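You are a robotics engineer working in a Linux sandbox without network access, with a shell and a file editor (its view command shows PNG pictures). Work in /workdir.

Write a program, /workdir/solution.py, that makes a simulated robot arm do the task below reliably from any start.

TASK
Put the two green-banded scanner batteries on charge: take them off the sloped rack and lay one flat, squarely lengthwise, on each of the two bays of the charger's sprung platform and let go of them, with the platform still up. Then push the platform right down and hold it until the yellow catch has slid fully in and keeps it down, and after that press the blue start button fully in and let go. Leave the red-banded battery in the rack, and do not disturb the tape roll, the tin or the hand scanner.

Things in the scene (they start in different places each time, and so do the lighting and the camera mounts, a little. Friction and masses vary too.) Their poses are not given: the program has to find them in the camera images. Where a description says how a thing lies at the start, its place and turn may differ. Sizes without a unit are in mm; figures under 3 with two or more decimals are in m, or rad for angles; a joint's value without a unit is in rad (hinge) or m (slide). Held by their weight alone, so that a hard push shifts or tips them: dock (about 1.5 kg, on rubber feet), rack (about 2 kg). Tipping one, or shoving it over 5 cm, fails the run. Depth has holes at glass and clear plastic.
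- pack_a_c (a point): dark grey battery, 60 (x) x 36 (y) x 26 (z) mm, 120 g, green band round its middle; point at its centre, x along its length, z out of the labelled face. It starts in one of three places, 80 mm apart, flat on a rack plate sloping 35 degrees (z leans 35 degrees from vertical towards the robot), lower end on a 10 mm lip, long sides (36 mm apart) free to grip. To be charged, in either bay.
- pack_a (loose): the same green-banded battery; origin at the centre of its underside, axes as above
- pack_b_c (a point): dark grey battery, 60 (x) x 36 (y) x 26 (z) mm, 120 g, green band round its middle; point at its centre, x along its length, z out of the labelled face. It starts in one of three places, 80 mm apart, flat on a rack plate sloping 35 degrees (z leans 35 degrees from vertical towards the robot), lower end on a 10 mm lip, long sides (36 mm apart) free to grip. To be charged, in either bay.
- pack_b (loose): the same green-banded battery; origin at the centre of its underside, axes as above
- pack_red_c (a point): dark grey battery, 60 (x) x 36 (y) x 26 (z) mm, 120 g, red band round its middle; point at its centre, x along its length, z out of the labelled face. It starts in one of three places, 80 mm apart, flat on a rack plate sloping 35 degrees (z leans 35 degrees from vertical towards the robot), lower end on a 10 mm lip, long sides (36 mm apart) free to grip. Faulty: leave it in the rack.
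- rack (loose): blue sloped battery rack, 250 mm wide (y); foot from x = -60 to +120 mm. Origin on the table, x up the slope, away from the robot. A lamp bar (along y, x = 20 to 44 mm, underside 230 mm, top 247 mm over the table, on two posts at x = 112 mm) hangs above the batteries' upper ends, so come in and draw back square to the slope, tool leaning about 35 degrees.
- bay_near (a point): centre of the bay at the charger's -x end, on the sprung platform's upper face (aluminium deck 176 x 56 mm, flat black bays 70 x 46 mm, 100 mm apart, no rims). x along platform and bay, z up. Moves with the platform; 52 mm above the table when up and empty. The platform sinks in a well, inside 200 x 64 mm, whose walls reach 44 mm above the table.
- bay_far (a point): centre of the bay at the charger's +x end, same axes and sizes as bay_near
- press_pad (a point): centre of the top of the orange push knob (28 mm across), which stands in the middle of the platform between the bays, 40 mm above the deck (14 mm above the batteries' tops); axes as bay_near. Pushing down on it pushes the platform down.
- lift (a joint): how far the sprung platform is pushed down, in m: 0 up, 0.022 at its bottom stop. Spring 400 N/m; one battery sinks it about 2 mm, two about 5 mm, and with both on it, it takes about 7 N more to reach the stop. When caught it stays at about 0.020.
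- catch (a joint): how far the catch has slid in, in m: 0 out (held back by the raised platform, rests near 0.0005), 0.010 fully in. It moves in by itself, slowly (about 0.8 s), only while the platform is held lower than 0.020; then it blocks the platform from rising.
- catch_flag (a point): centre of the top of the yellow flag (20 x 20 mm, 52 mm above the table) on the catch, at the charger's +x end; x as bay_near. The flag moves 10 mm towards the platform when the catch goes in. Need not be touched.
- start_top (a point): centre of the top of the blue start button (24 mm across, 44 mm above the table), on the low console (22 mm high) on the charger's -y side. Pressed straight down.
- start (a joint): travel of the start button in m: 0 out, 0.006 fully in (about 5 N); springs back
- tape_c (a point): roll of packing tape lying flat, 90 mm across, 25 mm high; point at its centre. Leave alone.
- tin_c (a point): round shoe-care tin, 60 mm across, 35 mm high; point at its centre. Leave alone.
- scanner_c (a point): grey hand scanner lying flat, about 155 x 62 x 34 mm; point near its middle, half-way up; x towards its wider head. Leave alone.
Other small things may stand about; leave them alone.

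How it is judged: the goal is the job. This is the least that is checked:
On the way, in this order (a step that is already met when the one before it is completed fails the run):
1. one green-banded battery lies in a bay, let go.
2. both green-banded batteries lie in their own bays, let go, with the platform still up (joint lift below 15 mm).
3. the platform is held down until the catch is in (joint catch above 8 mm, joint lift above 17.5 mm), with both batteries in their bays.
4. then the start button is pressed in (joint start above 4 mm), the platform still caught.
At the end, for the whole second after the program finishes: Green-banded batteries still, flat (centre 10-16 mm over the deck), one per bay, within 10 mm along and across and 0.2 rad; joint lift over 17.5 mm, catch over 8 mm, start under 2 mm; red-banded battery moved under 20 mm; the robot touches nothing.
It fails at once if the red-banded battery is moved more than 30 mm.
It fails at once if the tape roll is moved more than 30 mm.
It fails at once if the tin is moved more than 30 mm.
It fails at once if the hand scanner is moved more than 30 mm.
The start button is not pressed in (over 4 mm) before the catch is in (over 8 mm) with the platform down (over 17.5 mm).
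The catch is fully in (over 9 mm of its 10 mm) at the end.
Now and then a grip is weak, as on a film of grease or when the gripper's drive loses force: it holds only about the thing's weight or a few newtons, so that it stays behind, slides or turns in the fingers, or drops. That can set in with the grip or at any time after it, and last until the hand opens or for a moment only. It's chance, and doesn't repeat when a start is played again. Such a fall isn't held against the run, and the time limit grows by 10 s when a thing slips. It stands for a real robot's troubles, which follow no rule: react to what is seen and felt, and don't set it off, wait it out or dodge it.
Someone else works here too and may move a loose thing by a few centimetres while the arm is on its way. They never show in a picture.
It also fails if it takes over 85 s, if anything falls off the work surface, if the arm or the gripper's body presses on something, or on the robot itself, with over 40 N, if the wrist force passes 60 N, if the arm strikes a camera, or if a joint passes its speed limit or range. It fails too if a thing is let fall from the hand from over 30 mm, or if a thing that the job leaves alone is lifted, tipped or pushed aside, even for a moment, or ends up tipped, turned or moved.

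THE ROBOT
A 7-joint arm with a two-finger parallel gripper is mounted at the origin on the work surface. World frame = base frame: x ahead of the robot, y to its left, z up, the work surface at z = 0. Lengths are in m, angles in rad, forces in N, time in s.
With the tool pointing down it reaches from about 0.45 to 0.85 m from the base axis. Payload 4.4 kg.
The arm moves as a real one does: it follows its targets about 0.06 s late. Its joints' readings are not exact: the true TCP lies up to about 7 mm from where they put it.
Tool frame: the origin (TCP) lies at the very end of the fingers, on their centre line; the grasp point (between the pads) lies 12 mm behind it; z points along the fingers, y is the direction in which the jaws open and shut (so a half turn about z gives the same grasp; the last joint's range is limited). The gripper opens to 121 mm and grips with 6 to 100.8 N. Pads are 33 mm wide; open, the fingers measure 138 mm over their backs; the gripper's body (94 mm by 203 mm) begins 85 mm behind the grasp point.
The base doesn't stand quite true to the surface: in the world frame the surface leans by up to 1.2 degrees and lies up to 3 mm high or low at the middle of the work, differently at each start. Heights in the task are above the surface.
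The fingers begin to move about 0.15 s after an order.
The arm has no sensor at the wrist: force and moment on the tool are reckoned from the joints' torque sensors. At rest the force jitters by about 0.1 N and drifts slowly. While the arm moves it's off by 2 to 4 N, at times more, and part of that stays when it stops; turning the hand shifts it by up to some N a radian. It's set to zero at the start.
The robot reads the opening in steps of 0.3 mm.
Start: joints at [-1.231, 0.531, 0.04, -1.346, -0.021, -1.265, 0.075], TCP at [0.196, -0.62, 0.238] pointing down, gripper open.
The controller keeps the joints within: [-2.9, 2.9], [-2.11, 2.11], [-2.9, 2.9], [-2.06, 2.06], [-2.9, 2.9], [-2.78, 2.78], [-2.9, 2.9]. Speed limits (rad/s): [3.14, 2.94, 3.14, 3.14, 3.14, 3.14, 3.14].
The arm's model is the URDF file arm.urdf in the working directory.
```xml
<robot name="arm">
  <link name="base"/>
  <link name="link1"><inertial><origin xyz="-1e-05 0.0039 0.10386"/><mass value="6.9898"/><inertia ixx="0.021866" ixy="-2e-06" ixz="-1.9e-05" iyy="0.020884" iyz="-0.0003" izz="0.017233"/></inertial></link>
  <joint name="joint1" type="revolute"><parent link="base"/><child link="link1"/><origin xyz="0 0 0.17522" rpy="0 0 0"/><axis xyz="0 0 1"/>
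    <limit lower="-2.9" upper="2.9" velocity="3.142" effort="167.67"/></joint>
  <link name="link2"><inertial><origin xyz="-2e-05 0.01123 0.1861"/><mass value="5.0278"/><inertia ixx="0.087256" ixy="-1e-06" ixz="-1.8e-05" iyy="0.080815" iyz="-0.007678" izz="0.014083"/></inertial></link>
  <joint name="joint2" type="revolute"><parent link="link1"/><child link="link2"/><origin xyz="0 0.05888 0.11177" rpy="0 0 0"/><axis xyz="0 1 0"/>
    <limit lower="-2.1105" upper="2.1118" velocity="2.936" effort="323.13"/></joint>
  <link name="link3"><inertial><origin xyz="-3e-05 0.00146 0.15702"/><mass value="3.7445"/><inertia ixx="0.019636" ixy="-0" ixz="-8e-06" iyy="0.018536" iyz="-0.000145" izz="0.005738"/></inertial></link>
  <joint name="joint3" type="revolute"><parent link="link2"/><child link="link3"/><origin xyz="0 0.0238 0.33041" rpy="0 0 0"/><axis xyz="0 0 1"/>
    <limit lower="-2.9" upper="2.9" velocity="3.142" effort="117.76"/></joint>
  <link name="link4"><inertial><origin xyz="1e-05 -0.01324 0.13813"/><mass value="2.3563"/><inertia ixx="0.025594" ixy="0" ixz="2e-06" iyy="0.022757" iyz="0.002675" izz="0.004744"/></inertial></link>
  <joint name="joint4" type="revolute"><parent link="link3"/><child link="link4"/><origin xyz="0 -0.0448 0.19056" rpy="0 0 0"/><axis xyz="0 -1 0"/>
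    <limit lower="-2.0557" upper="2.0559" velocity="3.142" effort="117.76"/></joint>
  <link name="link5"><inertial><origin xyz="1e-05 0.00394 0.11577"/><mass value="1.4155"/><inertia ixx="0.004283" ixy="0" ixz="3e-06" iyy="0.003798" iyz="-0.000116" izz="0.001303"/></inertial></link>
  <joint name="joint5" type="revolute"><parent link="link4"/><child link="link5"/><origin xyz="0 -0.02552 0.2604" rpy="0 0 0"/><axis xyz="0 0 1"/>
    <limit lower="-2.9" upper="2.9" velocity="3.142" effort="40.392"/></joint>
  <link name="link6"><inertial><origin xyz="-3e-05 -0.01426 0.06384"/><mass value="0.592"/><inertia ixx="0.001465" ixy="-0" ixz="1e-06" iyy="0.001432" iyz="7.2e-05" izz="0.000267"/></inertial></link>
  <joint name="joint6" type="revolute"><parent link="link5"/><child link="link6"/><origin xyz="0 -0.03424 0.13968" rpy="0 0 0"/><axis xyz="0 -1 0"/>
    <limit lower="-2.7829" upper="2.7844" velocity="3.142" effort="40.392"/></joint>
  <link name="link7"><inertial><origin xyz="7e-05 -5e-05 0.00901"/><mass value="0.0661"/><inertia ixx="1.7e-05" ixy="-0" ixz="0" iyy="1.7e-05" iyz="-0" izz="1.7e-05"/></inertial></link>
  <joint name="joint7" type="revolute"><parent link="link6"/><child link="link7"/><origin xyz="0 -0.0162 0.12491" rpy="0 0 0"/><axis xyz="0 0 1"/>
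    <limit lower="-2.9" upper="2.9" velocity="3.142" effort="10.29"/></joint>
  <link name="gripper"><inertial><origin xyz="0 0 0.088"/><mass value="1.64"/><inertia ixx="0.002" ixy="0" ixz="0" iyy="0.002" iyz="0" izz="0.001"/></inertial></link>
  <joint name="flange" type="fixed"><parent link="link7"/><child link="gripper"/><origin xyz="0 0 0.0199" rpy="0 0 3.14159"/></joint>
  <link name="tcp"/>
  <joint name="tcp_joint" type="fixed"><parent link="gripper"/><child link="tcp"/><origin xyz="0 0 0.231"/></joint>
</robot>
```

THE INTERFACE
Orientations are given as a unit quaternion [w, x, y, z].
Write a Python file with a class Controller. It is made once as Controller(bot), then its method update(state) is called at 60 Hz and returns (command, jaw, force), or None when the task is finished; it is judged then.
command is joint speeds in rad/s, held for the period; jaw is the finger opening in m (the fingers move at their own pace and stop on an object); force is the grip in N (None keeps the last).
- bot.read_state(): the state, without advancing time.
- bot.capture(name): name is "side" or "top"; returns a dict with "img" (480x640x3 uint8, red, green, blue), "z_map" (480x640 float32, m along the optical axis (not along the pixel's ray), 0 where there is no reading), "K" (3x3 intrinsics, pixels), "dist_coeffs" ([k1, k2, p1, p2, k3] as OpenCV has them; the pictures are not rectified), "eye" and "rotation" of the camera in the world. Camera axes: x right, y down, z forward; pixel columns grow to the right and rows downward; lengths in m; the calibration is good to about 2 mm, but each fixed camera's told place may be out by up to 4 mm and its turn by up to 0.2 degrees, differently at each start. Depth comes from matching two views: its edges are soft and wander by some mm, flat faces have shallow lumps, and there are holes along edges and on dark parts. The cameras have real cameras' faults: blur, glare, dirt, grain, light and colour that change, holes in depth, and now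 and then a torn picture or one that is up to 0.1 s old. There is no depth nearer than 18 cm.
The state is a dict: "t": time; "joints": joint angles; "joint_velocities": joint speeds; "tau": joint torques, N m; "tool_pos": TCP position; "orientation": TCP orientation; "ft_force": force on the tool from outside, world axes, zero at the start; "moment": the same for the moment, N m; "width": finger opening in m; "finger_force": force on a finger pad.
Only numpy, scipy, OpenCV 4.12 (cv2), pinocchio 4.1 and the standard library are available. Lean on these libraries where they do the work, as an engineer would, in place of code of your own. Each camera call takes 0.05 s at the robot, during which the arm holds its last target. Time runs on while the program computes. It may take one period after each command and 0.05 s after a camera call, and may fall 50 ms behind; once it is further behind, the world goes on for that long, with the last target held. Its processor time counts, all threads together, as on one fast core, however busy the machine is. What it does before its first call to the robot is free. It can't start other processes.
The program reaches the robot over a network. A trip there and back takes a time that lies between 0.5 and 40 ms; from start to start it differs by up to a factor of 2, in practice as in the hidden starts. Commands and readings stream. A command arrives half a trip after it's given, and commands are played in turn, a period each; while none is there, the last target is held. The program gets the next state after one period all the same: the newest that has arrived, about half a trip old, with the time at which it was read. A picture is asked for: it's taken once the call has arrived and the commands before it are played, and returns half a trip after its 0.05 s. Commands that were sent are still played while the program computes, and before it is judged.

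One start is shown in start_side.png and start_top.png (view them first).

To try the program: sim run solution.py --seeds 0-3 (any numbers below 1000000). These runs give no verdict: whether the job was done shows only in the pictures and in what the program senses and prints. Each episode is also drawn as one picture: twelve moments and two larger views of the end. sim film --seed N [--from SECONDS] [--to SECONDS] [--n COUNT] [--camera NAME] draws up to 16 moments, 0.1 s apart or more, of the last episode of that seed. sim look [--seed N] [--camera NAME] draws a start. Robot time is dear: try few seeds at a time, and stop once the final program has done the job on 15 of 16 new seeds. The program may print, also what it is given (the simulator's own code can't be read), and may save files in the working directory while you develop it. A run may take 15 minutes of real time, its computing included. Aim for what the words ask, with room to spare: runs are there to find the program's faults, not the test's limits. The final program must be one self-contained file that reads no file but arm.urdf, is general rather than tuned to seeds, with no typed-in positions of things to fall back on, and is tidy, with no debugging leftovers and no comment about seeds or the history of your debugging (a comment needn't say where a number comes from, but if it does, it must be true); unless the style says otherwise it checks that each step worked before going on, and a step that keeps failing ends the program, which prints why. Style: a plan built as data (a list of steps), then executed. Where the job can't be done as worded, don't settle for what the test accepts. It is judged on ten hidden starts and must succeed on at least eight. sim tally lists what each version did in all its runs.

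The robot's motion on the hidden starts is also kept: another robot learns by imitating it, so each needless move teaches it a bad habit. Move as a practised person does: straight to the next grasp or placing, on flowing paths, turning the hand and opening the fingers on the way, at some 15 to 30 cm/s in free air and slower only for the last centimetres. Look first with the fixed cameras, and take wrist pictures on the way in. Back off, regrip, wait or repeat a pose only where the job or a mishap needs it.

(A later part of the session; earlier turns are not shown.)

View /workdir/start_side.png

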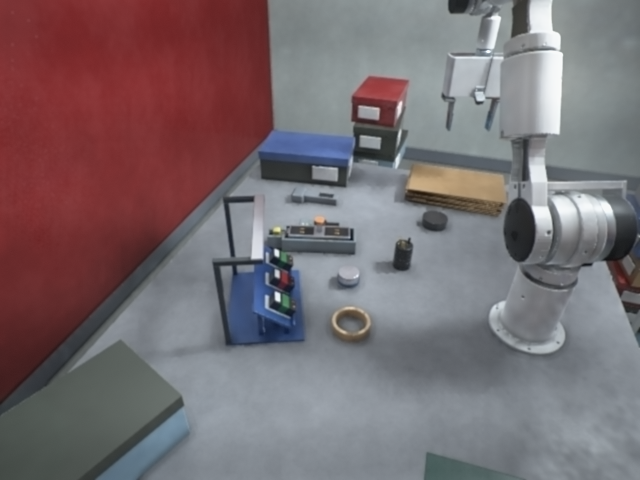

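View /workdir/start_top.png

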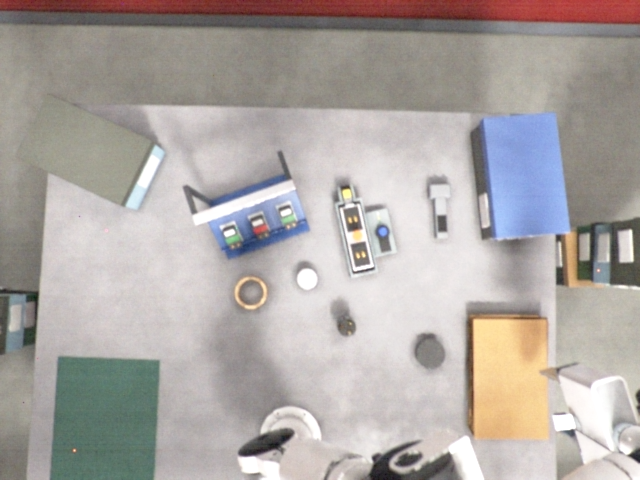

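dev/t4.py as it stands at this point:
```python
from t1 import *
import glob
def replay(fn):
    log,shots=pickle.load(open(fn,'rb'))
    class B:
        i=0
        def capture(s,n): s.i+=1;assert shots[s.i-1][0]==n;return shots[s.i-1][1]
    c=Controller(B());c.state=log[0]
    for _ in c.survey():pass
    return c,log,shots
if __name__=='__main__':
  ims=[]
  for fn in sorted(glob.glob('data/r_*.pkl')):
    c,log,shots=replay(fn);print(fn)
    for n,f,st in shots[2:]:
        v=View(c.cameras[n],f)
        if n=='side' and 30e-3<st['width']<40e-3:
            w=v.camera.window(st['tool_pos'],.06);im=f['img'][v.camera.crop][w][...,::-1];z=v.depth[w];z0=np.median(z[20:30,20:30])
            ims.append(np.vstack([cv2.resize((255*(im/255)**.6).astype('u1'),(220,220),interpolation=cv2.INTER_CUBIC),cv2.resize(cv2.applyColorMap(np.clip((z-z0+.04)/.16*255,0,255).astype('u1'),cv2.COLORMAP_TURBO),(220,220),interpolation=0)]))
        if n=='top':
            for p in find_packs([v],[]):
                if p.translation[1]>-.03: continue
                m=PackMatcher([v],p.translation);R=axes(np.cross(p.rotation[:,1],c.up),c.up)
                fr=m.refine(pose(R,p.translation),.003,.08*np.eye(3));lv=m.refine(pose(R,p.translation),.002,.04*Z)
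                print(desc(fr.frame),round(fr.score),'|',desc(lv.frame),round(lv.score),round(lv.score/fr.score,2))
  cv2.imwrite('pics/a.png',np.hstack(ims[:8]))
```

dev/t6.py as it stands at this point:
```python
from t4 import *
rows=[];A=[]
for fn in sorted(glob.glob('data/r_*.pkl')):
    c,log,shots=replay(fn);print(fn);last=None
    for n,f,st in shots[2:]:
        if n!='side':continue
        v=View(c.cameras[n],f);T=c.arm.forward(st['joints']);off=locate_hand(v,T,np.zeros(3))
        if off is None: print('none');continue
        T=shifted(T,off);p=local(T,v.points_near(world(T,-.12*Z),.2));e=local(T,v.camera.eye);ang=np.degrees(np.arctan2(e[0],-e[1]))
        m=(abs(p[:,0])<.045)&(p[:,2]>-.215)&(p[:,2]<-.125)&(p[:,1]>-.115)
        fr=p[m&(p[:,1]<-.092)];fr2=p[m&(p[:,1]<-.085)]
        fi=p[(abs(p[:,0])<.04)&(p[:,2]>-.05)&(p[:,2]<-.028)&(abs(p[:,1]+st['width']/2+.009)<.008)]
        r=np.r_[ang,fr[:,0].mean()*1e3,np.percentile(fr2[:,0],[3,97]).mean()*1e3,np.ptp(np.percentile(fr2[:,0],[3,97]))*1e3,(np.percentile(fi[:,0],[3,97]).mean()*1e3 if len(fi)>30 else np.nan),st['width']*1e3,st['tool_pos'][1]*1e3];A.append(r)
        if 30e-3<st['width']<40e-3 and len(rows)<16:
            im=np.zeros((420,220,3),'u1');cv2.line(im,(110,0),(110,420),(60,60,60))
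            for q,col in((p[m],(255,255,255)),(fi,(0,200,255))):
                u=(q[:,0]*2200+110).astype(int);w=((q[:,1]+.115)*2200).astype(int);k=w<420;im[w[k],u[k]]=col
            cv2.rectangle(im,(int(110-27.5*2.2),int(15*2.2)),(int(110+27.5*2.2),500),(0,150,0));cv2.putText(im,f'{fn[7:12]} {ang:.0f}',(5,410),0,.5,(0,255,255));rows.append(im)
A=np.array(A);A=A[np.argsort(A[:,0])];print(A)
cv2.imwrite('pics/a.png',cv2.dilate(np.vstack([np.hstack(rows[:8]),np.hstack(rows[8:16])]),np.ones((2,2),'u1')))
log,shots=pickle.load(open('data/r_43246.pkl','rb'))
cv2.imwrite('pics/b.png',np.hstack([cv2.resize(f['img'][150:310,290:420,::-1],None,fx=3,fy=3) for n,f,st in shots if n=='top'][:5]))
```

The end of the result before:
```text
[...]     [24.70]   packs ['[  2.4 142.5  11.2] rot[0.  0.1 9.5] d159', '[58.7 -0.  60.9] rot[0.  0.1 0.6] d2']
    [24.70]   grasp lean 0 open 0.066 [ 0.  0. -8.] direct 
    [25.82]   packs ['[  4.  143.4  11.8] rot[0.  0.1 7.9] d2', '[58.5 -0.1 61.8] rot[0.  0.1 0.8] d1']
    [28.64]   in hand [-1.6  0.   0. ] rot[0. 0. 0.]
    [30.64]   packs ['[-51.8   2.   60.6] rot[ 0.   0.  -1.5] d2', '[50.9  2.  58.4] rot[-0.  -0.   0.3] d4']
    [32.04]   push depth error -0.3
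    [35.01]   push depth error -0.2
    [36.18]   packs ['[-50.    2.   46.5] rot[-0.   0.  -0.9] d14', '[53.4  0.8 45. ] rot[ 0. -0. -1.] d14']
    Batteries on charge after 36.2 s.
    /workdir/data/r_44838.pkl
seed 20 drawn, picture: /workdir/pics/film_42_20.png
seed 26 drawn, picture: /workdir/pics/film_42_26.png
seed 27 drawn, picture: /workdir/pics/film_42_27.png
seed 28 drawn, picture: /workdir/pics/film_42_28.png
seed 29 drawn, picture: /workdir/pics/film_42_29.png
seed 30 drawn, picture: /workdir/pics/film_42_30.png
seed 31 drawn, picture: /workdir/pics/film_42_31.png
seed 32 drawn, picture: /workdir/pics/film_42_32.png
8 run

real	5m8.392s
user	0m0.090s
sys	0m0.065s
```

```bash
cd /workdir; cat > dev/t8.py <<'E'
from t4 import *
log,shots=pickle.load(open('data/r_45320.pkl','rb'))
for n,f,st in shots[:4]:
    v=View(Camera(f),f);print(n,'knob',[(round(b.size),b.point*1e3) for b in v.blobs(ORANGE,(.055,.105))],'flag',[(round(b.size),b.point*1e3) for b in v.blobs(YELLOW,(.03,.065))], dock_from_side(v) if n=='side' else '')
cv2.imwrite('pics/a.png',np.hstack([cv2.resize(shots[0][1]['img'][150:330,270:450,::-1],None,fx=4,fy=4),cv2.resize(shots[1][1]['img'][160:340,220:440,::-1],None,fx=4,fy=4)]))
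c,log,shots=replay('data/r_45164.pkl')
for n,f,st in shots[2:]:
    if n=='top':
        v=View(c.cameras[n],f);print(round(st['t'],1),'knob',[(round(b.size),b.point*1e3) for b in v.blobs(ORANGE,(.055,.105))],'flag',[(round(b.size),b.point*1e3) for b in v.blobs(YELLOW,(.03,.065))])
E
python3 dev/t8.py; sim film --seed 27 --from 9 --to 14.07 --n 12 --camera side
```

View /workdir/pics/a.png

View /workdir/pics/film_42_27.png

View /workdir/pics/film_42_30.png

```text
top knob [(4179, array([ 514.2, -105.3,   92.4], dtype=float32)), (899, array([ 562.8, -117.6,   66.2], dtype=float32)), (210, array([ 307.7, -151. ,   85.1], dtype=float32)), (137, array([ 320.6, -132.3,   80.9], dtype=float32)), (86, array([581.2, 217.8,  90.3], dtype=float32))] flag [(2280, array([ 634.8, -134.1,   60. ], dtype=float32))] 
side knob [(1906, array([ 513.8, -103.4,   91.3], dtype=float32)), (240, array([ 319.9, -134.3,   80.7], dtype=float32))] flag [] None
top knob [(4191, array([ 512.3, -105.3,   87.3], dtype=float32)), (589, array([ 560.1, -125.8,   66.3], dtype=float32)), (198, array([ 307.3, -150.8,   84.3], dtype=float32)), (161, array([ 319.6, -132.1,   84.3], dtype=float32))] flag [(2073, array([ 635.1, -133.9,   58.6], dtype=float32))] 
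side knob [(1899, array([ 514. , -103.9,   88.2], dtype=float32)), (246, array([ 319.9, -135. ,   78.3], dtype=float32))] flag [] None
3.7 knob [(4398, array([ 475.7, -156.7,   80. ], dtype=float32)), (854, array([621. , 174.9, 100.1], dtype=float32)), (702, array([ 424.5, -161.6,   60. ], dtype=float32)), (445, array([594.8, 162.6,  77.5], dtype=float32)), (248, array([ 313.5, -155.5,   79.1], dtype=float32))] flag [(2468, array([ 597.2, -158.3,   46.3], dtype=float32))]
6.5 knob [(4872, array([ 475.7, -156.7,   80.5], dtype=float32)), (503, array([ 419. , -158.7,   59.8], dtype=float32)), (280, array([ 313.9, -155.1,   81.5], dtype=float32)), (246, array([595.8, 163.5,  77.6], dtype=float32))] flag []
7.4 knob [(5192, array([ 475.8, -155.7,   78.5], dtype=float32)), (524, array([ 419.1, -161.4,   61.4], dtype=float32)), (308, array([618.4, 181. ,  96.8], dtype=float32)), (222, array([ 313.7, -155.3,   78.3], dtype=float32))] flag [(3075, array([ 600.1, -154.8,   46.4], dtype=float32)), (430, array([ 476.3, -178.4,   56.4], dtype=float32))]
12.8 knob [(4997, array([ 475.9, -156.2,   82.9], dtype=float32)), (435, array([595.2, 163. ,  78.3], dtype=float32)), (246, array([ 313.9, -155.2,   80.8], dtype=float32))] flag [(3460, array([413.1, -36.3,  35.9], dtype=float32)), (2663, array([ 600.6, -154.8,   48.7], dtype=float32)), (756, array([ 421.5, -156.9,   54.1], dtype=float32)), (638, array([ 473.6, -176.5,   53.9], dtype=float32)), (603, array([ 470.9, -140.1,   54.7], dtype=float32)), (524, array([ 416. , -181.7,   51.5], dtype=float32))]
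14.4 knob [(827, array([621.3, 175.2,  98. ], dtype=float32)), (497, array([596.6, 162.8,  78. ], dtype=float32))] flag []
16.0 knob [(5017, array([ 475.8, -155.4,   83. ], dtype=float32)), (2520, array([691. ,  29.8,  67.3], dtype=float32)), (711, array([ 551.3, -152.1,   79.9], dtype=float32)), (546, array([595. , 162.7,  78.2], dtype=float32)), (210, array([ 313.6, -155.3,   81. ], dtype=float32))] flag [(2929, array([ 600.7, -154.9,   46.4], dtype=float32)), (2434, array([683.8,  28.4,  63. ], dtype=float32))]
picture: /workdir/pics/part_3_27.png
```

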